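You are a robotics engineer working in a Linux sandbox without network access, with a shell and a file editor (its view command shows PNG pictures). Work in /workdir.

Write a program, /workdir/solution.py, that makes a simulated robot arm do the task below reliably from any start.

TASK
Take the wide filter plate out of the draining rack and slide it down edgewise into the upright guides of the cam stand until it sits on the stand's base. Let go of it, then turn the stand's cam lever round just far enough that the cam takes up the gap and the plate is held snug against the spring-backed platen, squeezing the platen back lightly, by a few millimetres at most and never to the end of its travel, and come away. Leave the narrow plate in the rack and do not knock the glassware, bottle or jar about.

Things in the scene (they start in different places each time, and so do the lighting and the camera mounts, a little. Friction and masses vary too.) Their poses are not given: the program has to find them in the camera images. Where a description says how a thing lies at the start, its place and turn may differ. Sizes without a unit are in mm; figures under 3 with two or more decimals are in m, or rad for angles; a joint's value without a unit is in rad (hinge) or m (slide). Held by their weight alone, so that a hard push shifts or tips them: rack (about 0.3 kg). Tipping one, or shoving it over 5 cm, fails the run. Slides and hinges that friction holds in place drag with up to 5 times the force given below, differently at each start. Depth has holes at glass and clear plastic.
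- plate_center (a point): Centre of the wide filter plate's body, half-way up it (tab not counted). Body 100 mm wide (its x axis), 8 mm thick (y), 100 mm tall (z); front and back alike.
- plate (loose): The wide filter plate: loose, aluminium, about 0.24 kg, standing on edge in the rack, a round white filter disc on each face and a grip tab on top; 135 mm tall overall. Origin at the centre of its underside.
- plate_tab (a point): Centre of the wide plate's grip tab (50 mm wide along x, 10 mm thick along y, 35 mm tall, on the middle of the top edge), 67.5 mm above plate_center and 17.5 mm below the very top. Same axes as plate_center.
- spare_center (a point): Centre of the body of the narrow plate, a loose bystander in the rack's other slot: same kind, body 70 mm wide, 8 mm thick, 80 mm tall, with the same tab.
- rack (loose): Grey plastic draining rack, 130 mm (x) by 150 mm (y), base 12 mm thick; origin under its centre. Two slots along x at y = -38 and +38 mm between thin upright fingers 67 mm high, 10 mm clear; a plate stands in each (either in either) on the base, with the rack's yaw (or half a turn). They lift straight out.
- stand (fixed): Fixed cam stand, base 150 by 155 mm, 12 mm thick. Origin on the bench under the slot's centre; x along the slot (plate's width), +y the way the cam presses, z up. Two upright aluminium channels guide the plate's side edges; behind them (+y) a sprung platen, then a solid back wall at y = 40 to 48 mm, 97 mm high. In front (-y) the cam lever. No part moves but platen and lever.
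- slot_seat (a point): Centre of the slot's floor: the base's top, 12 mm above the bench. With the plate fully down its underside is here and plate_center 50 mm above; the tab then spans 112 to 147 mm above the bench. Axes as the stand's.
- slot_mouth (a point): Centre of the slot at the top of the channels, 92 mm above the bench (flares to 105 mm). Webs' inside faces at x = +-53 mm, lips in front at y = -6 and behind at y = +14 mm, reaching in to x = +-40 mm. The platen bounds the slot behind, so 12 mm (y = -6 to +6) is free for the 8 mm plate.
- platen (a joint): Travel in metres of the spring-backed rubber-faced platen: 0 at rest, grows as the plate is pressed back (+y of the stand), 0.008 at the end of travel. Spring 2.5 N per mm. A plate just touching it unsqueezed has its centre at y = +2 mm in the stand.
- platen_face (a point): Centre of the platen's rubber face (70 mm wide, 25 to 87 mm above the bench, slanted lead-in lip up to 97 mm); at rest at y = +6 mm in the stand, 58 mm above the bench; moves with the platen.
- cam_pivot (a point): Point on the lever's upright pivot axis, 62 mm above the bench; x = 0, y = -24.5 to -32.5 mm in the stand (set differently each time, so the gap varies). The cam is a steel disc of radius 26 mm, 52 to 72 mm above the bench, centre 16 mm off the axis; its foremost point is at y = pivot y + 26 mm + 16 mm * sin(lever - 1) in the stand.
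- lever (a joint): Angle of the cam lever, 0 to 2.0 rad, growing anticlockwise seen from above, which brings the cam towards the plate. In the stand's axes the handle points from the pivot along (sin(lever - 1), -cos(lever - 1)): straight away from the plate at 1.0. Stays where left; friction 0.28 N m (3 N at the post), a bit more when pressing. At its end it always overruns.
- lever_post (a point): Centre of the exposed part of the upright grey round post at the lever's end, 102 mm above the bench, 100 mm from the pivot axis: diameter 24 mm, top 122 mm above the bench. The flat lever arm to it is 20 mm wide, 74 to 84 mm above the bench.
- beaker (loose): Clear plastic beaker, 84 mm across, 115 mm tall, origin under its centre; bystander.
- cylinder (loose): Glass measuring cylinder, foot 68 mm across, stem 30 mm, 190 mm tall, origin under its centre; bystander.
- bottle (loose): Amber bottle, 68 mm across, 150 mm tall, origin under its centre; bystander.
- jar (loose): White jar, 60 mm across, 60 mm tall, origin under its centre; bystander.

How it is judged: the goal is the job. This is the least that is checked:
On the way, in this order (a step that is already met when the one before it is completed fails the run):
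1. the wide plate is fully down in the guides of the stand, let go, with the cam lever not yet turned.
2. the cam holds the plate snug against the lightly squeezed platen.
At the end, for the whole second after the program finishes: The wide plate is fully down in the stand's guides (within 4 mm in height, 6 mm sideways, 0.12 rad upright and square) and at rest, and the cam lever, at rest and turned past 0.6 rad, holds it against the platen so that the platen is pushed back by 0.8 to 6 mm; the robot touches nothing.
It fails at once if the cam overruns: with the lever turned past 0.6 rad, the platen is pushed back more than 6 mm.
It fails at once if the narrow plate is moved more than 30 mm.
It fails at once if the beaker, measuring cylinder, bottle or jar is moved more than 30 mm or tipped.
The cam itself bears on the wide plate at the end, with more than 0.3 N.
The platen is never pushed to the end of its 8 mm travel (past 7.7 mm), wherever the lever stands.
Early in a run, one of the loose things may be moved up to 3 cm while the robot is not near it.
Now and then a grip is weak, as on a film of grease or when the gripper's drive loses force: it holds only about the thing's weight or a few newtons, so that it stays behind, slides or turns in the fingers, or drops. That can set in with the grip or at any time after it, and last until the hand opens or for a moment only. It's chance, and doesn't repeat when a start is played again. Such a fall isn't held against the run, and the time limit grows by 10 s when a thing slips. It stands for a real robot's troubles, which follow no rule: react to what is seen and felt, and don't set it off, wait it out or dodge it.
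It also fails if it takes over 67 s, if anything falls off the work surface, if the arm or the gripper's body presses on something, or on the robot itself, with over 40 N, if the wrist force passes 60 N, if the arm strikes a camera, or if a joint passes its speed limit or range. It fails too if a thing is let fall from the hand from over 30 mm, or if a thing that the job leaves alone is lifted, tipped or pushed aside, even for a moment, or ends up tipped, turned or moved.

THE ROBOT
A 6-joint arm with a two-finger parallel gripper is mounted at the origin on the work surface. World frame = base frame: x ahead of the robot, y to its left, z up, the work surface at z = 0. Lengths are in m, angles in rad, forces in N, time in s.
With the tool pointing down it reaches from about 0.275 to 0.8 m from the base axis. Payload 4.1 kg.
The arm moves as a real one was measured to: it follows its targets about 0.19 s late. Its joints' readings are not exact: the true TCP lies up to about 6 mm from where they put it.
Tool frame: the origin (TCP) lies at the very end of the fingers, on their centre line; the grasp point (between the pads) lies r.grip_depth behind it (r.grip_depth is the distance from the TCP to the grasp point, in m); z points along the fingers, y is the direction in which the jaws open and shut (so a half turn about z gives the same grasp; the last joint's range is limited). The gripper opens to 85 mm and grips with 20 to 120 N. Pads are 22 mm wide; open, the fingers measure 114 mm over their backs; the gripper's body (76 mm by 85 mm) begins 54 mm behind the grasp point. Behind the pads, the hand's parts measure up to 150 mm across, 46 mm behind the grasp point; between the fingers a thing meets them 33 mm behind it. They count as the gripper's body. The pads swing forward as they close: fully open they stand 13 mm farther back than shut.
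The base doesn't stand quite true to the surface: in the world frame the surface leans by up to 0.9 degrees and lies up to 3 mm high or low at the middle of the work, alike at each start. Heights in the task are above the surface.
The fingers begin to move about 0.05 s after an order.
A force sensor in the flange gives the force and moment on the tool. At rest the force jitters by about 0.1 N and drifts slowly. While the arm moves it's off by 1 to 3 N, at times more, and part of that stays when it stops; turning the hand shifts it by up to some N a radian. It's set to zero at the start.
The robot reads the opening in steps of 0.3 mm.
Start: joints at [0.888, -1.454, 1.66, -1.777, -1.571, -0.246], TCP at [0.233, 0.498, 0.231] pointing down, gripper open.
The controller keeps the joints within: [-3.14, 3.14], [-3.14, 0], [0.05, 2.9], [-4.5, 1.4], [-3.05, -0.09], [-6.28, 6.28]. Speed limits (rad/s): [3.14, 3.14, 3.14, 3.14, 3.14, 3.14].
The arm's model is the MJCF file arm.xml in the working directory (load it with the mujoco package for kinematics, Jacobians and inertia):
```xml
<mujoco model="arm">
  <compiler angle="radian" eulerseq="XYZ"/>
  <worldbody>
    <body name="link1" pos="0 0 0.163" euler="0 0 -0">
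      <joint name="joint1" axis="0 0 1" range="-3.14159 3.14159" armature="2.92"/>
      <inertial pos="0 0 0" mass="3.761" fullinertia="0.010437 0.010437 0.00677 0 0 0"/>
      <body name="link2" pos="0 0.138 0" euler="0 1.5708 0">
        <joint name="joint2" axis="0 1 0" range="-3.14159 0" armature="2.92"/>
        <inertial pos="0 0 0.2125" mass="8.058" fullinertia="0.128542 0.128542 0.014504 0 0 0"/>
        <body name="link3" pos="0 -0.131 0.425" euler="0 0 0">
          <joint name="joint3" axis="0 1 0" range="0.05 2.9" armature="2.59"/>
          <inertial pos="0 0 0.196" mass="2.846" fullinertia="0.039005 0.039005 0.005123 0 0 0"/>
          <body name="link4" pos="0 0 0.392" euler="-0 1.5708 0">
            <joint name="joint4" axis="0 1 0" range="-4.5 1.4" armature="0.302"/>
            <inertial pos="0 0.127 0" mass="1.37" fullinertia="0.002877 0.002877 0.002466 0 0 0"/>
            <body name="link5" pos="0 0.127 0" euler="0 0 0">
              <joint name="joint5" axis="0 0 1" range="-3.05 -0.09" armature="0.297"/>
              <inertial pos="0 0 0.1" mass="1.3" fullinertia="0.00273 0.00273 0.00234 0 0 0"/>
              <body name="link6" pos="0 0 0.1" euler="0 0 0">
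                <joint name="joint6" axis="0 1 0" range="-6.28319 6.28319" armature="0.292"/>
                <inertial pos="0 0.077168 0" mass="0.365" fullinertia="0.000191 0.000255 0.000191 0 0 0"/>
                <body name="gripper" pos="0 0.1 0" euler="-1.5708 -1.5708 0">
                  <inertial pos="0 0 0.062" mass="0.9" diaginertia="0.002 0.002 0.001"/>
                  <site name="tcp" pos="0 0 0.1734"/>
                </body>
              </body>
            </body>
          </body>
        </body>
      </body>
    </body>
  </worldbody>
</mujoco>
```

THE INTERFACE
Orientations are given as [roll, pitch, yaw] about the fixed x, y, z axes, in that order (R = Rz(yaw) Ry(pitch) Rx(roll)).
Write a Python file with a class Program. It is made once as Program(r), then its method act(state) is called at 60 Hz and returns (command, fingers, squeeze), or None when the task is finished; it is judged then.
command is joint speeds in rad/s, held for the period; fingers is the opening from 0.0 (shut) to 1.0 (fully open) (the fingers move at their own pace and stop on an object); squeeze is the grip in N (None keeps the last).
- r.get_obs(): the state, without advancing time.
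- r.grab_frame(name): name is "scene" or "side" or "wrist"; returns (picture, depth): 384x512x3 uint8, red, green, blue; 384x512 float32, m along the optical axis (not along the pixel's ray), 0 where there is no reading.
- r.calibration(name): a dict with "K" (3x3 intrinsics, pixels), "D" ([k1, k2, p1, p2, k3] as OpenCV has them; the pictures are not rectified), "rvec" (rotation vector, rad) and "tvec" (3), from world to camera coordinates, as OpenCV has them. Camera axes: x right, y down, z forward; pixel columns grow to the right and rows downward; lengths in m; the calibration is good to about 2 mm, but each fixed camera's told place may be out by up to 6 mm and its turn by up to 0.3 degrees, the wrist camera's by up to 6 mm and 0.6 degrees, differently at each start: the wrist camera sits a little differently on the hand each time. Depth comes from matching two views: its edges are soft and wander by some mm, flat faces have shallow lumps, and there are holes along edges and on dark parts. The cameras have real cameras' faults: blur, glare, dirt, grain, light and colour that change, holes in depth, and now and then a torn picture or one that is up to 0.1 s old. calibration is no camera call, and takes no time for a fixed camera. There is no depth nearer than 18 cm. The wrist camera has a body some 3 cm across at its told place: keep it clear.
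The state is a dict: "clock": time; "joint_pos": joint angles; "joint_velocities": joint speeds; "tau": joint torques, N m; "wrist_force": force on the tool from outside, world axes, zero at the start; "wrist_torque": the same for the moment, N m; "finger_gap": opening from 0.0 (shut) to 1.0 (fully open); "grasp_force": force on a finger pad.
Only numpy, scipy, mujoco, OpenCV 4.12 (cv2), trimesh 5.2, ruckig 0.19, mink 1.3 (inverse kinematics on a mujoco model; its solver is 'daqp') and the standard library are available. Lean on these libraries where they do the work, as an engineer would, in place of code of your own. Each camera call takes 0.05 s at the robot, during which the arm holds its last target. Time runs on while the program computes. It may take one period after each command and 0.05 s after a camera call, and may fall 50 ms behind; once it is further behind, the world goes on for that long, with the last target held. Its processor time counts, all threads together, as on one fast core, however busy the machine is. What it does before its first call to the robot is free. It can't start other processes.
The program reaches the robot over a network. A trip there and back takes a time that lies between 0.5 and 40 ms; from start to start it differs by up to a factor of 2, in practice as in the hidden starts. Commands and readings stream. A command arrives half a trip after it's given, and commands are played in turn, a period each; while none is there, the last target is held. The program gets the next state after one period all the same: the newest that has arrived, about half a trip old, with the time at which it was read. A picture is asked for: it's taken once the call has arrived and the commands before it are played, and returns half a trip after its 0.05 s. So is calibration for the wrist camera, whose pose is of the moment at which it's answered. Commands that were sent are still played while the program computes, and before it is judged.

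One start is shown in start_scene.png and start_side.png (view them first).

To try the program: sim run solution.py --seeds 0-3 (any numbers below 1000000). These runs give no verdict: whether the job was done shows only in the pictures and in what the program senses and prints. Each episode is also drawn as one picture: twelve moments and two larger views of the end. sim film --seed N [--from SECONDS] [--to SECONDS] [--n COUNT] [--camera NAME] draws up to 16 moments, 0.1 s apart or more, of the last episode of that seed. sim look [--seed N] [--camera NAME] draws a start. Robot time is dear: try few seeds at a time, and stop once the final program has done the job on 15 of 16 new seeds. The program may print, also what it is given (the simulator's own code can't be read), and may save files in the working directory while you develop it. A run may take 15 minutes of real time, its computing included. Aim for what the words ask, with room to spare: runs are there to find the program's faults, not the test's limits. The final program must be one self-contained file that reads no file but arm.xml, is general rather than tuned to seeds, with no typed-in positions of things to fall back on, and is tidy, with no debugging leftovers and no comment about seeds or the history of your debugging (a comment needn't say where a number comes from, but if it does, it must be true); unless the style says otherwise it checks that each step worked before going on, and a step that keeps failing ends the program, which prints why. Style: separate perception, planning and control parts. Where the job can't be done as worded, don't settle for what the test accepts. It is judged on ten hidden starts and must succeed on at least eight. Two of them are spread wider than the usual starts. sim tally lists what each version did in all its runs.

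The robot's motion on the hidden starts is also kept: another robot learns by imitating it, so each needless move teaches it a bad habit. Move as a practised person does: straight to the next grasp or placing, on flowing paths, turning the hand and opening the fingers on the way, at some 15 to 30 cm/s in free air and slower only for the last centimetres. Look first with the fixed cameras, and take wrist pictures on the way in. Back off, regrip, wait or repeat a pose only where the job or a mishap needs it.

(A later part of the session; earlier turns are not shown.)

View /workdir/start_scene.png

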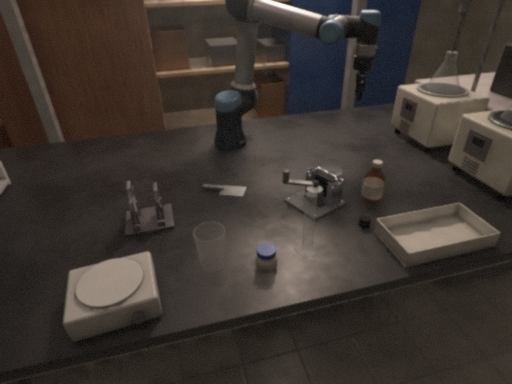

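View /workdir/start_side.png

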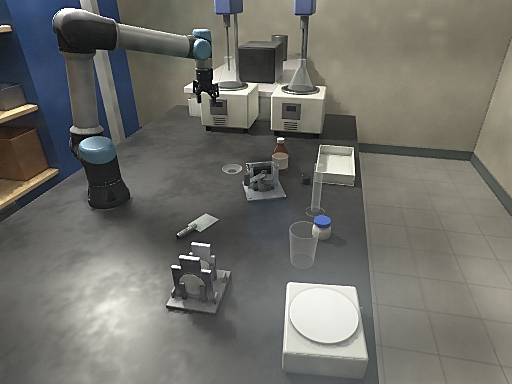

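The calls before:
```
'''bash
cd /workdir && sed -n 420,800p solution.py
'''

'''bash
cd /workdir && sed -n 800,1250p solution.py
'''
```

```text
        """Rough poses of the rack and the stand, or None. Also sets the bench frame and maps the obstacles."""
        views = self.first_views = self.fixed_views()
        self.bench = pose(*np.mean([coordinates(view.ground) for view in views], 0))
        self.columns = self.unseen_columns(views)
        points = np.vstack([view.cloud() for view in views])
        points = points[points[:, 2] > BulkFinder.LAYERS[0]]
        (rack, rack_score), (stand, stand_score) = (finder.find(points, self.REACH_CENTRE)
                                                    for finder in (self.rack_far, self.stand_far))
        if rack_score < 100 or stand_score < 200 or norm(rack[:2] - stand[:2]) < 0.12:
            return None
        return pose(*rack[:2], yaw=rack[2]), pose(*stand[:2], yaw=stand[2])

    def unseen_columns(self, views):
        """Points of the space, standing on the bench, that no camera sees through. This takes in glass."""
        places = np.mgrid[-0.45:0.45:0.009, -0.7:0.7:0.009].reshape(2, -1).T + self.REACH_CENTRE
        layers = []
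        for height in np.arange(0.02, 0.19, 0.02):
            points = np.c_[places, np.full(len(places), height)]
            for view in views:
                points = view.not_seen_through(points)
            places = points[:, :2]
            layers.append(points + (0, 0, 0.01))
        return np.vstack(layers)

    def find_change(self, near):
        """The (x, y) round `near` at which something the size of the plate has turned up since the survey, or None."""
        edges = [centre + np.arange(-0.45, 0.455, 0.01) for centre in near]
        volume = 0
        for then, now in zip(self.first_views, self.fixed_views()):
            valid = (then.depth > 0) & (now.depth > 0)
            points = transform(now.camera, now.lens.rays[valid] * now.depth[valid, None])
            nearer = np.clip(then.depth - now.depth, 0, 0.015) - np.clip(now.depth - then.depth, 0, 0.008)
            counts = (np.abs(points[:, 2] - 0.06) < 0.08) & (np.abs(norm(points[:, :2], axis=1) - 0.57) < 0.33)
            weights = (nearer * (now.depth / now.lens.K[0, 0]) ** 2)[valid] * counts
            volume = volume + np.histogram2d(*points[:, :2].T, edges, weights=weights)[0]
        volume = cv2.boxFilter(volume, -1, (12, 12), normalize=False)
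        i, j = np.unravel_index(volume.argmax(), volume.shape)
        return np.array([edges[0][i], edges[1][j]]) if volume[i, j] > 5e-5 else None

    # ------------------------------------------------------------------ wrist camera

    def calibrate_wrist(self, hand_in_world):
        """Find where the wrist camera really sits from its picture of the open fingers. The arm must be at rest."""
        calibration = self.robot.calibration("wrist")
        self.lenses["wrist"] = Lens(calibration)
        told = inv(hand_in_world) @ told_pose(calibration)
        view = View(self.lenses["wrist"], *self.robot.grab_frame("wrist"), [told])
        shift, seen = fit_outline(view, lambda x: placed(pose(*x), PAD_OUTLINE), np.zeros(4),
                                  [0.005, 0.005, 0.005, 0.006], NEAR_STAGES)
        self.mount = inv(pose(*shift)) @ told
        return seen.mean() > 0.4 and norm(shift[:3]) < 0.014

    def wrist_view(self, arm):
        picture, depth = self.robot.grab_frame("wrist")
        arm.sense(self.robot.get_obs())
        trail = [hand @ self.mount for hand in arm.hand_poses_ago(0.05 + np.linspace(0, 0.1, 11))]
        return View(self.lenses["wrist"], picture, depth, trail).level()

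    def find_rack(self, view, rough):
        """Poses of the rack and of the wide plate standing in it."""
        x, y, _, yaw = coordinates(rough)[:4]
        guess, _ = self.rack_near.find(view.cloud(stride=2), (x, y), yaw, 0.5)

        def frames(p):
            rack = pose(p[0], p[1], 0, p[2])
            return (rack, rack @ pose(p[3], RACK_SLOT_Y + p[4], BASE_TOP, p[5]),
                    rack @ pose(p[6], p[7] - RACK_SLOT_Y, BASE_TOP))

        def model(p):
            return np.vstack([placed(*part) for part in zip(frames(p), (RACK_OUTLINE, WIDE_OUTLINE, NARROW_OUTLINE))])

        p, seen = fit_outline(view, model, np.r_[guess, np.zeros(5)], [0.02, 0.02, 0.2, 0.003, 0.001, 0.02, 0.01, 0.001])
        on_rack, on_plate, _ = np.split(seen, np.cumsum([len(RACK_OUTLINE), len(WIDE_OUTLINE)]))
        rack, plate, _ = frames(p)
        if on_plate.sum() < 35 or on_rack.sum() < 20 or not self.shows_shoulder(view, plate):
            return None
        to_bench = view.to_bench(rack, rough)
        return to_bench @ rack, to_bench @ plate

    @staticmethod
    def shows_shoulder(view, plate):
        """Whether a shoulder of the plate, upright at this pose, is seen at the right height."""
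        for side in (1, -1):
            line = placed(plate, path_outline([(31 * side, 0, 100), (45 * side, 0, 100)], 1.0))
            if np.mean(np.abs(view.rise(line, view.project(line[:, 0])[:, None])) < 0.003) > 0.6:
                return True
        return False

    def find_stand(self, view, rough, search):
        """The stand, and the y of a plate fully down in it (else None). With `search`, `rough` may be centimetres out."""
        x, y, _, yaw = coordinates(inv(view.ground) @ rough.frame)[:4]
        lever = rough.lever
        if search:
            points = view.cloud(stride=2)
            (x, y, yaw), _ = self.stand_near.find(points, (x, y), yaw, 0.3)
            u, v, w = transform(inv(pose(x, y, 0, yaw) @ pose(y=PIVOT_Y)), points).T
            on_lever = (np.abs(w - 0.1) < 0.025) & (np.abs(np.hypot(u, v) - 0.08) < 0.03) & (v < -0.01)
            if on_lever.sum() > 20:
                lever = 1 + np.median(np.arctan2(u, -v)[on_lever])

        def stand_at(p):
            return Stand(pose(p[0], p[1], 0, p[2]), p[3], p[4])

        def model(p):
            stand = stand_at(p)
            return np.vstack([placed(stand.frame, STAND_OUTLINE), placed(stand.lever_frame(), LEVER_OUTLINE)])

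        p, seen = fit_outline(view, model, [x, y, yaw, rough.pivot_y, lever], [0.02, 0.02, 0.2, 0.004, 0.2])
        on_stand, on_lever = np.split(seen, [len(STAND_OUTLINE)])
        stand = stand_at(p)
        if on_stand.sum() < 45 or on_lever.sum() < 40 or abs(stand.pivot_y - PIVOT_Y) > PIVOT_SPREAD + 0.0015:
            return None
        plate_y = self.seated_plate_y(view, stand)
        return stand._replace(frame=view.to_bench(stand.frame, rough.frame) @ stand.frame), plate_y

    def seated_plate_y(self, view, stand):
        seat = stand.seat()
        p, seen = fit_outline(view, lambda p: placed(seat @ pose(p[0], p[1], 0, p[2]), WIDE_OUTLINE),
                              [0, max(TOUCH_Y + stand.squeeze(), 0), 0], [0.004, 0.006, 0.03], SOLID_STAGES[1:])
        return p[1] if seen.sum() >= 10 and self.shows_shoulder(view, seat @ pose(p[0], p[1], 0, p[2])) else None

    def find_slip(self, view):
        """The hand's pose in the frame of a plate that has slid or turned in the tab grasp; None if it has not.

        The plate is seen edge-on and too near for depth, so its poses are tried against the edges in the picture.
        """
        def steps(image, dx, dy, half):
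            slope = np.abs(cv2.blur(cv2.Sobel(image, -1, dx, dy, ksize=1), (1 + 6 * dy, 1 + 10 * dx)))
            slope = cv2.GaussianBlur(slope, (0, 0), 0.7)
            return slope / (slope + half)

        across, lengthwise = steps(view.grey, 0, 1, 12), steps(view.grey, 1, 0, 12)
        in_depth = steps(np.maximum(cv2.medianBlur(view.depth, 3), 0.18), 0, 1, 0.025)
        # x, y, z in the plate (mm), weight, image. The bottom corner shows a little too large in the depth.
        marks = [(51.2, 0, 0, 3, in_depth), (50, 0, 100, 1.5, across), (25, 0, 100, 0.4, across),
                 (25, 0, 135, 1, across), (-25, 0, 135, 1, across)]
        marks += [(x, y, 135, 0.35, lengthwise) for x, y in product((20, 10, -2, -16), (-5, 5))]
        marks += [(x, y, 100, 0.2, lengthwise) for x, y in product((44, 34), (-4, 4))]
        to_camera = inv(TAB_GRASP.hand @ self.mount)
        shift, slide, pitch = (a.ravel() for a in np.meshgrid(
            np.arange(-3, 3.1, 1.0) * MM, np.arange(-30, 13, 1.5) * MM, np.arange(-0.24, 0.25, 0.012)))
        score = -np.abs(shift) / 0.015 - np.abs(slide) / 0.08 - np.abs(pitch)
        for x, y, z, weight, image in marks:
            turned = (x * MM + 1j * (z * MM - PAD_CENTRE)) * np.exp(-1j * pitch)
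            points = np.c_[turned.real + shift, np.full(len(shift), y * MM), turned.imag + PAD_CENTRE + slide]
            score += weight * sample(image, view.lens.project(transform(to_camera, points))[None], cv2.INTER_LINEAR)[0]
        in_place = (np.abs(slide) < 0.004) & (np.abs(shift - PAD_CENTRE * pitch) < 0.0025)
        i = score.argmax()
        if score[i] < score[in_place].max() + 0.3:
            return None
        return inv(pose(shift[i], 0, PAD_CENTRE + slide[i], pitch=pitch[i]) @ pose(z=-PAD_CENTRE)) @ TAB_GRASP.hand

    def find_loose_plate(self, view):
        """Pose of the wide plate lying or leaning anywhere with a face in sight; its -y is that face's normal."""
        best, best_share = None, 0.35
        for points in view.flat_faces():
            centre = points.mean(0)
            _, spread, axes = np.linalg.svd(points - centre, full_matrices=False)
            spread /= np.sqrt(len(points))
            if not (0.02 < spread[0] < 0.045 and spread[2] < 0.0015 and norm(centre[:2] - view.camera[:2, 3]) < 0.27):
                continue
            normal = axes[2] * np.sign(axes[2] @ (view.camera[:3, 3] - centre))
            plane = np.eye(4)
            plane[:3] = np.c_[axes[0], np.cross(normal, axes[0]), normal, centre]
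            guess, _ = self.face_near.find(transform(inv(plane), points) + (0, 0, 0.04), (0, 0))

            def face(p):
                return plane @ pose(p[0], p[1], 0, p[2])

            p, seen = fit_outline(view, lambda p: placed(face(p), FACE_OUTLINE), guess, [0.02, 0.02, 0.2])
            share = min(seen.mean(), 1.5 * seen[FACE_OUTLINE[:, 0, 1] > BODY_HEIGHT].mean())
            inside = placed(face(p), FACE_INSIDE)
            filled = np.mean(np.abs(view.rise(inside, view.project(inside[:, 0])[:, None])) < 0.003)
            if share > best_share and filled > 0.75:
                best, best_share = view.ground @ face(p) @ PLATE_IN_FACE, share
        return best


# ======================================================================== control

class Profile:
    """Jerk-limited motion of a few coordinates towards a target that may be changed at any time."""

    def __init__(self, size, acceleration, jerk):
        self.generator = ruckig.Ruckig(size, DT)
        self.input, self.plan = ruckig.InputParameter(size), ruckig.Trajectory(size)
        self.input.synchronization = ruckig.Synchronization.Phase
        self.input.max_acceleration, self.input.max_jerk = [acceleration] * size, [jerk] * size
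        self.reset(np.zeros(size))

    def reset(self, position):
        self.position, self.target = np.array(position), np.array(position)
        self.velocity = self.acceleration = np.zeros(len(position))
        self.time_left = 0.0

    def aim(self, target, speed, duration=None):
        self.target = np.atleast_1d(target).astype(float)
        way = np.abs(self.target - self.position)
        request = self.input
        request.current_position, request.target_position = list(self.position), list(self.target)
        request.current_velocity, request.current_acceleration = list(self.velocity), list(self.acceleration)
        request.max_velocity = list(speed * np.maximum(way / max(norm(way), 1e-9), 0.4))
        request.minimum_duration = duration or None
        self.generator.calculate(request, self.plan)
        self.time_left = self.plan.duration

    def brake(self):
        speed = norm(self.velocity)
        self.aim(self.position + self.velocity * (speed / (2 * self.input.max_acceleration[0]) + 0.12), speed + 0.01)

    def step(self):
        if self.time_left > 0:
            self.time_left = max(self.time_left - DT, 0.0)
            self.position, self.velocity, self.acceleration = map(
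                np.array, self.plan.at_time(self.plan.duration - self.time_left))
        return self.position


class Kinematics:
    """One set of joint angles, with the hand's pose in the bench frame."""

    def __init__(self, model):
        self.configuration = mink.Configuration(model)
        self.task = mink.FrameTask("tcp", "site", position_cost=1.0, orientation_cost=1.0)
        self.limits = [mink.ConfigurationLimit(model, min_distance_from_limits=0.05),
                       mink.VelocityLimit(model, {model.joint(i).name: 2.4 for i in range(model.njnt)})]
        self.bench = np.eye(4)

    @property
    def joints(self):
        return self.configuration.q

    def at(self, joints):
        self.configuration.update(joints)
        return self

    def frame(self, name="tcp", kind="site"):
        return inv(self.bench) @ self.configuration.get_transform_frame_to_world(name, kind).as_matrix()

    def advance(self, hand, seconds):
        """Move the joints towards a hand pose; returns their speeds."""
        self.task.set_target(mink.SE3.from_matrix(self.bench @ hand))
        speeds = mink.solve_ik(self.configuration, [self.task], seconds, "daqp", damping=1e-6, limits=self.limits)
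        self.configuration.integrate_inplace(speeds, seconds)
        return speeds


class Arm:
    """Steers a frame fixed to the hand. Level travel, height and turn each have a profile, so that they can overlap."""

    FULL_OPENING = 0.085

    def __init__(self):
        model = mujoco.MjModel.from_xml_path("arm.xml")
        self.commanded, self.scratch = Kinematics(model), Kinematics(model)
        self.travel, self.height, self.turn = Profile(2, 0.7, 4.0), Profile(1, 0.7, 5.0), Profile(3, 3.0, 16.0)
        self.hand_in_frame = None
        self.yielded = np.zeros(2)
        self.opening, self.squeeze = self.FULL_OPENING, 30.0
        self.history = deque(maxlen=30)
        self.raw_force, self.force_zero = np.zeros(3), np.zeros(3)

    # ------------------------------------------------------------------ sensing

    def sense(self, state):
        if not self.history or state["clock"] > self.state["clock"]:
            self.history.append(state)
            self.raw_force += 0.6 * (state["wrist_force"] - self.raw_force)

    @property
    def state(self):
        return self.history[-1]

    @property
    def gap(self):
        return self.state["finger_gap"] * self.FULL_OPENING

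    @property
    def force(self):
        return self.raw_force - self.force_zero

    def tare(self):
        self.force_zero = np.mean([state["wrist_force"] for state in list(self.history)[-10:]], axis=0)

    def hand(self):
        """The hand's measured pose."""
        return self.scratch.at(self.state["joint_pos"]).frame()

    def hand_poses_ago(self, seconds):
        clocks, joints = (np.array([state[key] for state in self.history]) for key in ("clock", "joint_pos"))
        return [self.scratch.at(q).frame()
                for q in interp1d(clocks, joints, axis=0)(np.maximum(clocks[-1] - seconds, clocks[0]))]

    def velocity(self):
        ahead = self.scratch.at(self.state["joint_pos"] + 0.01 * self.state["joint_velocities"]).frame()
        return (ahead - self.hand())[:3, 3] / 0.01

    # ------------------------------------------------------------------ steering

    def engage(self, bench):
        self.commanded.bench = self.scratch.bench = bench
        self.commanded.at(self.state["joint_pos"])
        self.steer(DOWN)

    def steer(self, hand_in_frame):
        """From now on steer the frame in which the hand has this pose. The profiles must be at rest."""
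        self.hand_in_frame, self.yielded = hand_in_frame, np.zeros(2)
        now = coordinates(self.commanded.frame() @ inv(hand_in_frame))
        self.travel.reset(now[:2])
        self.height.reset(now[2:3])
        self.turn.reset(now[3:])

    def head_for(self, hand, speed):
        """Travel and turn towards a hand pose, leaving the height as it is."""
        goal = coordinates(hand @ inv(self.hand_in_frame))
        self.travel.aim(goal[:2] - self.yielded, speed)
        self.turn.aim(goal[3:], 1.4, 0.85 * self.travel.time_left)

    def slide_to(self, hand, speed):
        """Go to a hand pose in a straight line."""
        way = hand[:3, 3] - self.commanded.frame()[:3, 3]
        self.head_for(hand, speed * norm(way[:2]) / norm(way) + 1e-4)
        self.height.aim(hand[2, 3], speed * abs(way[2]) / norm(way) + 1e-4)

    def brake(self):
        for profile in (self.travel, self.height, self.turn):
            profile.brake()

    def halt(self):
        """Stop at once at the height where the arm is now, which is short of its target."""
        self.steer(self.hand_in_frame)
        self.height.reset(self.hand()[2:3, 3])

    def give_way(self, threshold):
        """Let the level position yield to a sideways force beyond `threshold`."""
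        push = self.force[:2]
        if norm(push) > threshold:
            self.yielded += push * (1 - threshold / norm(push)) * 0.001 * DT

    def time_left(self):
        return max(self.travel.time_left, self.height.time_left, self.turn.time_left)

    def command(self):
        speeds = np.zeros(6)
        if self.hand_in_frame is not None:
            frame = pose(*(self.travel.step() + self.yielded), *self.height.step(), *self.turn.step())
            speeds = self.commanded.advance(frame @ self.hand_in_frame, DT)
        return speeds, self.opening / self.FULL_OPENING, self.squeeze


# ======================================================================== planning

CRUISE, RISE = 0.28, 0.2
LOOK_HEIGHT = 0.25
SQUEEZE, SQUEEZE_RANGE = 0.003, (0.0018, 0.005)
HALF_TURN = pose(yaw=np.pi)
POST_FORK = pose(y=-LEVER_LENGTH, z=0.093, yaw=np.pi / 2) @ DOWN    # in the lever's frame, camera towards the cam

# `hand` is the hand's pose in the plate's frame, `width` what it grips across.
Grasp = namedtuple("Grasp", "hand width force")
TAB_GRASP = Grasp(pose(z=BODY_HEIGHT) @ DOWN, TAB_THICKNESS, 22.0)


def facing(frame, other):
    """`frame`, or the same after half a turn about its z, whichever has its x nearer that of `other`."""
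    return frame if frame[:3, 0] @ other[:3, 0] >= 0 else frame @ HALF_TURN


def lean(hand):
    return np.arccos(np.clip(-hand[2, 2], -1, 1))


def raised(T, height):
    """The same pose at another height."""
    return pose(z=height - T[2, 3]) @ T


def clear_height(columns, start, end, margin):
    """Height at which the plate's lowest edge safely passes everything near the straight way between two poses."""
    offsets, way = columns[:, :2] - start[:2, 3], (end - start)[:2, 3]
    share = np.clip(offsets @ way / max(way @ way, 1e-9), 0, 1)
```

```text
    share = np.clip(offsets @ way / max(way @ way, 1e-9), 0, 1)
    near = (norm(offsets - share[:, None] * way, axis=1) < margin) & (norm(offsets, axis=1) > 0.075)
    tops = np.sort(columns[near, 2])
    return max(tops[-3] if len(tops) > 2 else 0, NARROW_TOP) + 0.03


def face_grasp(pitch, yaw):
    """On the tab's faces, leaning by `pitch` along the plate's width."""
    return TAB_GRASP._replace(hand=pose(z=PAD_CENTRE, pitch=pitch) @ pose(z=BODY_HEIGHT - PAD_CENTRE, yaw=yaw) @ DOWN)


def edge_grasp(roll, yaw):
    """On the tab's side edges, leaning by `roll` towards the plate's -y. The pads stay clear of its +y face's plane."""
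    tips = pose(y=0.003 - 0.011 * abs(np.cos(roll)), z=PAD_CENTRE - 0.01 * np.cos(roll), roll=roll)
    return Grasp(tips @ pose(z=-0.0034, yaw=yaw) @ DOWN, TAB_WIDTH, 100.0)


class RegraspPlanner:
    """Chooses how to take a fallen plate by its tab, so that a leaning hand can stand it up and seat it."""

    STAND_OFF = pose(z=-0.06)
    SIDES = (np.pi / 2, -np.pi / 2)
    FOR_SEATING = ([face_grasp(*turns) for turns in product((0, 0.5, -0.5, 0.9, -0.9), (0, np.pi))]
                   + [edge_grasp(*turns) for turns in product((0.8, 1.05), SIDES)])
    FOR_SHIFTING = [edge_grasp(*turns) for turns in product((1.57, 1.95, 1.2, 2.3, 0.8), SIDES)]

    def __init__(self, arm, plate, stand, obstacles):
        self.arm, self.plate, self.stand = arm, plate, stand
        obstacles = obstacles[distance_to_boxes(transform(inv(plate), obstacles), PLATE_BULK) > 0.008]
        self.obstacles = np.unique(np.round(obstacles / 0.005), axis=0) * 0.005
        self.tree = cKDTree(self.obstacles)

    def seating(self, plate):
        """A grasp for the plate at this pose and the turn about its own z with which to seat it, or None."""
        def effort(option):
            take, put = ends(*option)
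            yaws = [coordinates(hand @ DOWN)[3] for hand in (self.arm.hand(), take, put, self.stand.frame @ DOWN)]
            return lean(take) + 1.2 * lean(put) + np.abs(np.diff(yaws)) @ (0.05, 0.05, 0.08)

        def ends(grasp, turn):
            return plate @ grasp.hand, self.stand.seat() @ turn @ grasp.hand

        grasps = [grasp for grasp in self.FOR_SEATING if self.can_take(plate, grasp)]
        for grasp, turn in sorted(product(grasps, (np.eye(4), HALF_TURN)), key=effort):
            take, put = ends(grasp, turn)
            if self.hand_fits(put, 0.0) and self.arm_follows(take, put):
                return grasp, turn
        return None

    def shifting(self):
        """A grasp, and a flat pose near by to lay the plate in, from which it can be seated; or None."""
        grasps = [grasp for grasp in self.FOR_SHIFTING if self.can_take(self.plate, grasp)]
        x, y, _ = transform(self.plate, np.array([0, 0, BODY_HEIGHT / 2]))
        yaw = np.arctan2(-self.plate[0, 2], self.plate[1, 2])
        steps = (0, -0.06, 0.06, -0.12, 0.12)
        moves = sorted(product(steps, steps, np.arange(-5, 7) * np.pi / 6), key=lambda m: norm(m[:2]) + 0.05 * abs(m[2]))
        for dx, dy, turn in moves if grasps else ():
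            place = (pose(x + dx, y + dy, self.stand.frame[2, 3] + 0.009, yaw + turn)
                     @ pose(y=-BODY_HEIGHT / 2) @ PLATE_IN_FACE)
            if self.clashes(place, [(-65, 65, -200, 20, -15, 150)]):
                continue
            grasp = next((g for g in grasps if self.can_take(place, g)), None)
            if grasp and self.seating(place) and self.arm_follows(self.plate @ grasp.hand, place @ grasp.hand):
                return grasp, place
        return None

    def can_take(self, plate, grasp):
        take = plate @ grasp.hand
        return lean(take) < 1.0 and all(self.hand_fits(hand, grasp.width) for hand in (take, take @ self.STAND_OFF))

    def clashes(self, frame, boxes):
        near = self.obstacles[self.tree.query_ball_point(frame[:3, 3], np.abs(boxes).max() * MM + 0.03)]
        return len(near) > 2 and np.sum(distance_to_boxes(transform(inv(frame), near), boxes) < 0.003) > 2

    def hand_fits(self, hand, width):
        inner = width / MM / 2
        fingers = [(-11, 11, inner, inner + 22, -58, -5), (-11, 11, -inner - 22, -inner, -58, -5)]
        for boxes, floor in ((fingers, -0.003), (HAND_BULK, 0.008)):
            corners = np.array([c for box in boxes for c in product(box[:2], box[2:4], box[4:])]) * MM
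            if transform(hand, corners)[:, 2].min() < self.stand.frame[2, 3] + floor or self.clashes(hand, boxes):
                return False
        return True

    def arm_follows(self, take, put):
        """Whether the arm can go from above to `take` and over to `put`, its wrist clear of itself and all else."""
        arm = self.arm.scratch.at(self.arm.commanded.joints)
        before = take @ self.STAND_OFF
        for goal in (raised(before, 0.3), before, take, raised(take, 0.3), raised(put, 0.3), put):
            for way_point in np.linspace(coordinates(arm.frame() @ DOWN), coordinates(goal @ DOWN), 9)[1:]:
                hand = pose(*way_point) @ DOWN
                for _ in range(3):
                    arm.advance(hand, 0.2)
                if norm(arm.frame() - hand) > 0.005 or not (0.35 < arm.joints[2] < 2.6 and -2.65 < arm.joints[4] < -0.5):
                    return False
            for link in ("link4", "link5", "link6"):
                centre = arm.frame(link, "body")[:3, 3]
                if centre[2] < 0.09 or norm(centre[:2]) < 0.2 or len(self.tree.query_ball_point(centre, 0.08)) > 2:
                    return False
        return True


class Program:
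    """The job as a sequence of steps. Each step is a generator that yields once per control period."""

    def __init__(self, robot):
        self.arm = Arm()
        self.eyes = Perception(robot)
        self.rack = self.stand = None
        self.pivot_readings = []
        self.grasp = None           # how the plate is held, while it is
        self.grip_faltered = False
        self.script = self.job()

    def act(self, state):
        self.arm.sense(state)
        try:
            next(self.script)
        except StopIteration:
            return None
        return self.arm.command()

    def job(self):
        try:
            yield from self.look_round()
            yield from self.seat_plate()
            yield from self.clamp()
        except Failure as failure:
            print("Stopped:", failure)

    # ------------------------------------------------------------------ waiting and looking

    def until(self, condition, timeout=10.0):
        """Wait for a condition, watching the grip meanwhile. Returns whether it was met."""
        for _ in range(round(timeout / DT)):
            if self.grasp:
                self.watch_grip()
            if condition():
                return True
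            yield
        return False

    def watch_grip(self):
        if self.arm.gap < self.grasp.width / 2:
            raise Mishap("the plate has slipped out of the fingers")
        if self.arm.state["grasp_force"] < 0.5 * self.grasp.force:
            self.arm.squeeze, self.grip_faltered = max(self.grasp.force, 60.0), True

    def pause(self, seconds):
        yield from self.until(lambda: False, seconds)

    def come_to_rest(self, speed=0.01):
        yield from self.until(lambda: self.arm.time_left() == 0)
        yield from self.until(lambda: norm(self.arm.velocity()) < speed, 0.6)

    def look(self):
        return self.eyes.wrist_view(self.arm)

    def look_at(self, frame):
        """Hold the hand upright over a place and take a picture."""
        self.arm.height.aim(LOOK_HEIGHT, RISE)
        yield from self.until(lambda: self.arm.height.position[0] > LOOK_HEIGHT - 0.05)
        self.arm.head_for(frame @ DOWN, CRUISE)
        yield from self.come_to_rest()
        return self.look()

    def note_stand(self, stand, view):
        """Take over a sighting of the stand. The pivot's place is the median of those from steady pictures."""
        if view.level_drift < 0.01:
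            self.pivot_readings.append(stand.pivot_y)
        self.stand = stand._replace(pivot_y=np.median(self.pivot_readings or [stand.pivot_y]))

    def inspect_stand(self):
        """Look at the stand from above; returns the y of the plate if that is fully down in it."""
        for _ in range(3):
            view = yield from self.look_at(self.stand.frame)
            found = self.eyes.find_stand(view, self.stand, search=self.stand.lever < 0.6)
            if found:
                self.note_stand(found[0], view)
                return found[1]
        raise Failure("the wrist camera does not show the stand")

    def home_in(self, locate, hover, sink_speed):
        """Finish a travel over a thing while sinking to `hover` above the goal, correcting the aim by wrist pictures.

        `locate` takes a view and returns the hand's goal, or None. The first picture, taken in level flight, fixes the
        goal's height; the next, taken while sinking nearly straight down, fixes its place. Returns the goal, or None.
        """
        arm = self.arm
        yield from self.until(lambda: arm.travel.time_left < 0.25 and arm.height.time_left == 0)
        height_known = False
        for _ in range(7):
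            view = self.look()
            goal = locate(view)
            if goal is not None:
                arm.head_for(goal, CRUISE)
                arm.height.aim(goal[2, 3] + hover, sink_speed)
                height_known |= view.height_drift < 0.002
                if height_known and view.level_drift < 0.002 + 0.4 * view.height_drift:
                    yield from self.until(lambda: max(arm.travel.time_left, arm.turn.time_left) < 0.25)
                    return goal
            yield
            yield from self.until(lambda: arm.travel.time_left == 0 and norm(arm.velocity()[:2]) < 0.02, 1.5)
        return None

    # ------------------------------------------------------------------ the plate

    def look_round(self):
        arm = self.arm
        if not any(self.eyes.calibrate_wrist(arm.hand()) for _ in range(4)):
            raise Failure("the wrist camera does not show the fingers")
        found = next(filter(None, (self.eyes.survey() for _ in range(4))), None)
        if found is None:
            raise Failure("the fixed cameras do not show the rack and the stand")
        self.rack, self.stand = found[0], Stand(found[1], PIVOT_Y, 0.0)
        arm.engage(self.eyes.bench)
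        yield

    def seat_plate(self):
        fetch = self.take_from_rack
        for _ in range(4):
            try:
                yield from fetch()
                if self.grasp:
                    yield from self.put_in_stand()
                    yield from self.let_go()
                return
            except Mishap as mishap:
                print("Recovering:", mishap)
                fetch = self.recover
        raise Failure("the plate could not be brought into the stand in four tries")

    def take_from_rack(self):
        arm = self.arm

        def locate(view):
            found = self.eyes.find_rack(view, self.rack)
            if found is None:
                return None
            self.rack, plate = found
            return facing(plate, self.stand.frame) @ TAB_GRASP.hand

        arm.head_for(facing(self.rack @ pose(y=RACK_SLOT_Y), self.stand.frame) @ DOWN, CRUISE)
        arm.height.aim(LOOK_HEIGHT, RISE, arm.travel.time_left / 2)
        arm.opening = 0.042
        goal = yield from self.home_in(locate, 0.073, 0.075)
        if goal is None:
            raise Mishap("the wrist camera does not show the wide plate in the rack")
        arm.tare()
        arm.height.aim(goal[2, 3], 0.15)
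        yield from self.until(lambda: arm.hand()[2, 3] < goal[2, 3] + 0.012 or arm.force[2] > 10)
        if arm.force[2] > 10:
            arm.halt()
            raise Mishap("the fingers struck something on the way to the tab")
        yield from self.grip(TAB_GRASP)

    def grip(self, grasp):
        """Close on the tab. A grip that stays weak is opened and taken again."""
        arm = self.arm
        for _ in range(3):
            arm.opening, arm.squeeze = 0.0, grasp.force
            firm = yield from self.until(lambda: arm.state["grasp_force"] > 0.7 * grasp.force
                                         and arm.gap < grasp.width + 0.002, 0.7)
            if not grasp.width / 2 < arm.gap < grasp.width + 0.004:
                break
            if firm:
                self.grasp, self.grip_faltered = grasp, False
                return
            arm.opening = grasp.width + 0.015
            yield from self.pause(0.25)
        raise Mishap("the fingers found no firm hold on the tab")

    def put_in_stand(self):
        for _ in range(3):
            yield from self.carry()
            if (yield from self.insert()):
                return
            print("Recovering: the plate caught on the guides")
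        raise Failure("the plate keeps catching on the guides")

    def seated_hand(self):
        return self.stand.seat() @ self.grasp.hand

    def carry(self):
        """Lift the plate, bring it over the slot and start it down towards the guides."""
        arm = self.arm
        hover = FLARE_TOP - BASE_TOP + 0.008
        taken = self.grasp
        held_upright = taken.hand[0, 0] > 0.92
        lifted_upright = held_upright and lean(arm.hand()) < 0.1

        def locate(view):
            slipped = self.eyes.find_slip(view)
            self.grasp = taken if slipped is None else taken._replace(hand=slipped)
            found = self.eyes.find_stand(view, self.stand, search=True)
            if found is None:
                return None
            self.note_stand(found[0], view)
            return self.seated_hand()

        margin, hang = (0.075, self.grasp.hand[2, 3]) if lifted_upright else (0.13, 0.13)
        top = clear_height(self.eyes.columns, arm.hand(), self.stand.frame, margin) + hang
        arm.height.aim(top, RISE if lifted_upright else 0.12)
        yield from self.until(lambda: arm.height.position[0] > top - 0.045)
        arm.head_for(self.seated_hand(), CRUISE)
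        if held_upright:
            yield from self.until(lambda: arm.turn.time_left < 0.25)
            if (yield from self.home_in(locate, hover, 0.065)) is None:
                raise Failure("the wrist camera does not show the stand")
        else:
            yield from self.until(lambda: arm.time_left() < 0.2)
            arm.height.aim(self.seated_hand()[2, 3] + hover, 0.1)
            yield from self.come_to_rest()

    def insert(self):
        """Lower the plate, slowly through the mouth and onto the base. Returns whether it went well into the guides."""
        arm = self.arm
        seat = self.seated_hand()[2, 3]
        as_planned = self.grasp is TAB_GRASP and not self.grip_faltered
        doubt = 0.004 if as_planned else 0.012

        def height():
            return arm.hand()[2, 3] - seat

        def sink(to, speed, done, limit):
            def stop():
                arm.give_way(3.0 if as_planned else 2.0)
                return arm.force[2] > limit or done()
            arm.height.aim(seat + to, speed)
            yield from self.until(stop)
            return arm.force[2] > limit

        arm.tare()
        _ = ((yield from sink(0, 0.05 if as_planned else 0.018, lambda: height() < MOUTH - BASE_TOP + 0.008 - doubt, 10))
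             or (yield from sink(doubt, 0.12 if as_planned else 0.05, lambda: arm.height.time_left < 0.1, 10))
             or (yield from sink(-doubt - 0.002, 0.016, lambda: height() < -doubt, 4 if as_planned else 7)))
        self.stand = self.stand._replace(frame=pose(*arm.yielded) @ self.stand.frame)
        arm.halt()
        return height() < 0.04

    def let_go(self):
        """Release the plate, set off for the lever and check on the way that the plate stands on the base."""
        arm = self.arm
        width, upright = self.grasp.width, lean(arm.hand()) < 0.1
        self.grasp = None
        arm.opening = max(0.046, width + 0.014)
        yield from self.until(lambda: arm.gap > width + 0.003, 1.0)
        plate_y = None
        if upright:
            arm.height.aim(0.18 + self.stand.frame[2, 3], RISE)
            yield from self.until(lambda: arm.height.position[0] > arm.height.target[0] - 0.025)
            arm.head_for(self.stand.lever_frame() @ POST_FORK, CRUISE)
            yield from self.pause(0.28)
            view = self.look()
            found = self.eyes.find_stand(view, self.stand, search=False)
            if found:
                self.note_stand(self.stand._replace(pivot_y=found[0].pivot_y), view)
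                plate_y = found[1]
        if plate_y is None and (yield from self.inspect_stand()) is None:
            raise Mishap("the plate is not fully down in the stand")

    def places_to_search(self, lost):
        """Where to look for the plate: where it came from or was going, then where the fixed cameras see a change."""
        yaw = coordinates(lost @ DOWN if lean(lost) < 0.1 else self.stand.frame)[3]
        here = pose(*lost[:2, 3], yaw=yaw)
        if apart(lost, self.rack) < 0.07 or apart(lost, self.stand.frame) < 0.05:
            yield here
        change = self.eyes.find_change(lost[:2, 3])
        spot = here if change is None else pose(*change, yaw=yaw)
        for offset in ((-0.03, 0), (-0.03, 0.13), (-0.03, -0.13), (-0.14, 0)):
            place = spot @ pose(*offset)
            place[:2, 3] *= np.clip(norm(place[:2, 3]), 0.33, 0.76) / norm(place[:2, 3])
            yield place
        yield here

    def recover(self):
        """Look for the plate. Ends with it in the hand, or found fully down in the stand."""
        arm = self.arm
        self.grasp, lost = None, arm.hand()
        arm.brake()
        arm.opening = max(arm.gap + 0.012, 0.042)
        yield from self.pause(0.15)
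        arm.height.aim(LOOK_HEIGHT, RISE)
        yield from self.pause(0.5)
        yield from self.until(lambda: arm.hand()[2, 3] > 0.18)
        for place in self.places_to_search(lost):
            view = yield from self.look_at(place)
            found = apart(place, self.stand.frame) < 0.1 and self.eyes.find_stand(view, self.stand, search=True)
            if found:
                self.note_stand(found[0], view)
                if found[1] is not None:
                    return
            if apart(place, self.rack) < 0.15 and self.eyes.find_rack(view, self.rack):
                return (yield from self.take_from_rack())
            plate = self.eyes.find_loose_plate(view)
            if plate is not None:
                if not self.pivot_readings:
                    yield from self.inspect_stand()
                return (yield from self.take_fallen(plate, view))
        raise Failure("the plate is nowhere to be seen")

    def take_fallen(self, plate, view):
        """Take the plate so that it can be seated, first laying it elsewhere if its tab is hemmed in."""
        seen = view.cloud(stride=3)
        obstacles = transform(view.ground, np.vstack([seen[seen[:, 2] > 0.006], view.not_seen_through(self.eyes.columns)]))
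        planner = RegraspPlanner(self.arm, plate, self.stand, obstacles)
        seating = planner.seating(plate)
        if seating is None:
            shifting = planner.shifting()
            if shifting is None:
                raise Failure("the fallen plate's tab cannot be reached")
            grasp, place = shifting
            seating = planner.seating(place)
            yield from self.pick_up(plate, grasp)
            yield from self.lay_down(place)
            plate = place
        grasp, turn = seating
        yield from self.pick_up(plate, grasp)
        self.grasp = grasp._replace(hand=turn @ grasp.hand)

    def pick_up(self, plate, grasp):
        arm = self.arm
        take = plate @ grasp.hand
        before = take @ RegraspPlanner.STAND_OFF
        arm.opening = grasp.width + 0.016
        arm.head_for(before, CRUISE)
        yield from self.until(lambda: arm.time_left() < 0.3)
        arm.height.aim(before[2, 3], RISE)
        yield from self.until(lambda: arm.time_left() == 0)
        arm.slide_to(take @ pose(z=-0.008), 0.08)
        yield from self.come_to_rest(0.02)
        arm.tare()
        on_bench = grasp.width == TAB_WIDTH and take[2, 3] < 0.02
        arm.slide_to(take @ pose(z=0.012 if on_bench else 0), 0.014)
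        yield from self.until(lambda: arm.time_left() == 0 or norm(arm.force) > 5)
        if on_bench:
            # The pads have touched the bench, and will swing forward as they close.
            arm.halt()
            arm.slide_to(arm.hand() @ pose(z=-0.005), 0.05)
        yield from self.come_to_rest()
        yield from self.grip(grasp)

    def lay_down(self, place):
        arm = self.arm
        hand = place @ self.grasp.hand
        top = clear_height(self.eyes.columns, arm.hand(), hand, 0.13)
        arm.height.aim(top, RISE)
        yield from self.until(lambda: arm.height.position[0] > top - 0.02)
        arm.head_for(hand, CRUISE)
        yield from self.until(lambda: arm.time_left() < 0.1)
        arm.height.aim(hand[2, 3] + 0.008, 0.15)
        yield from self.come_to_rest(0.02)
```

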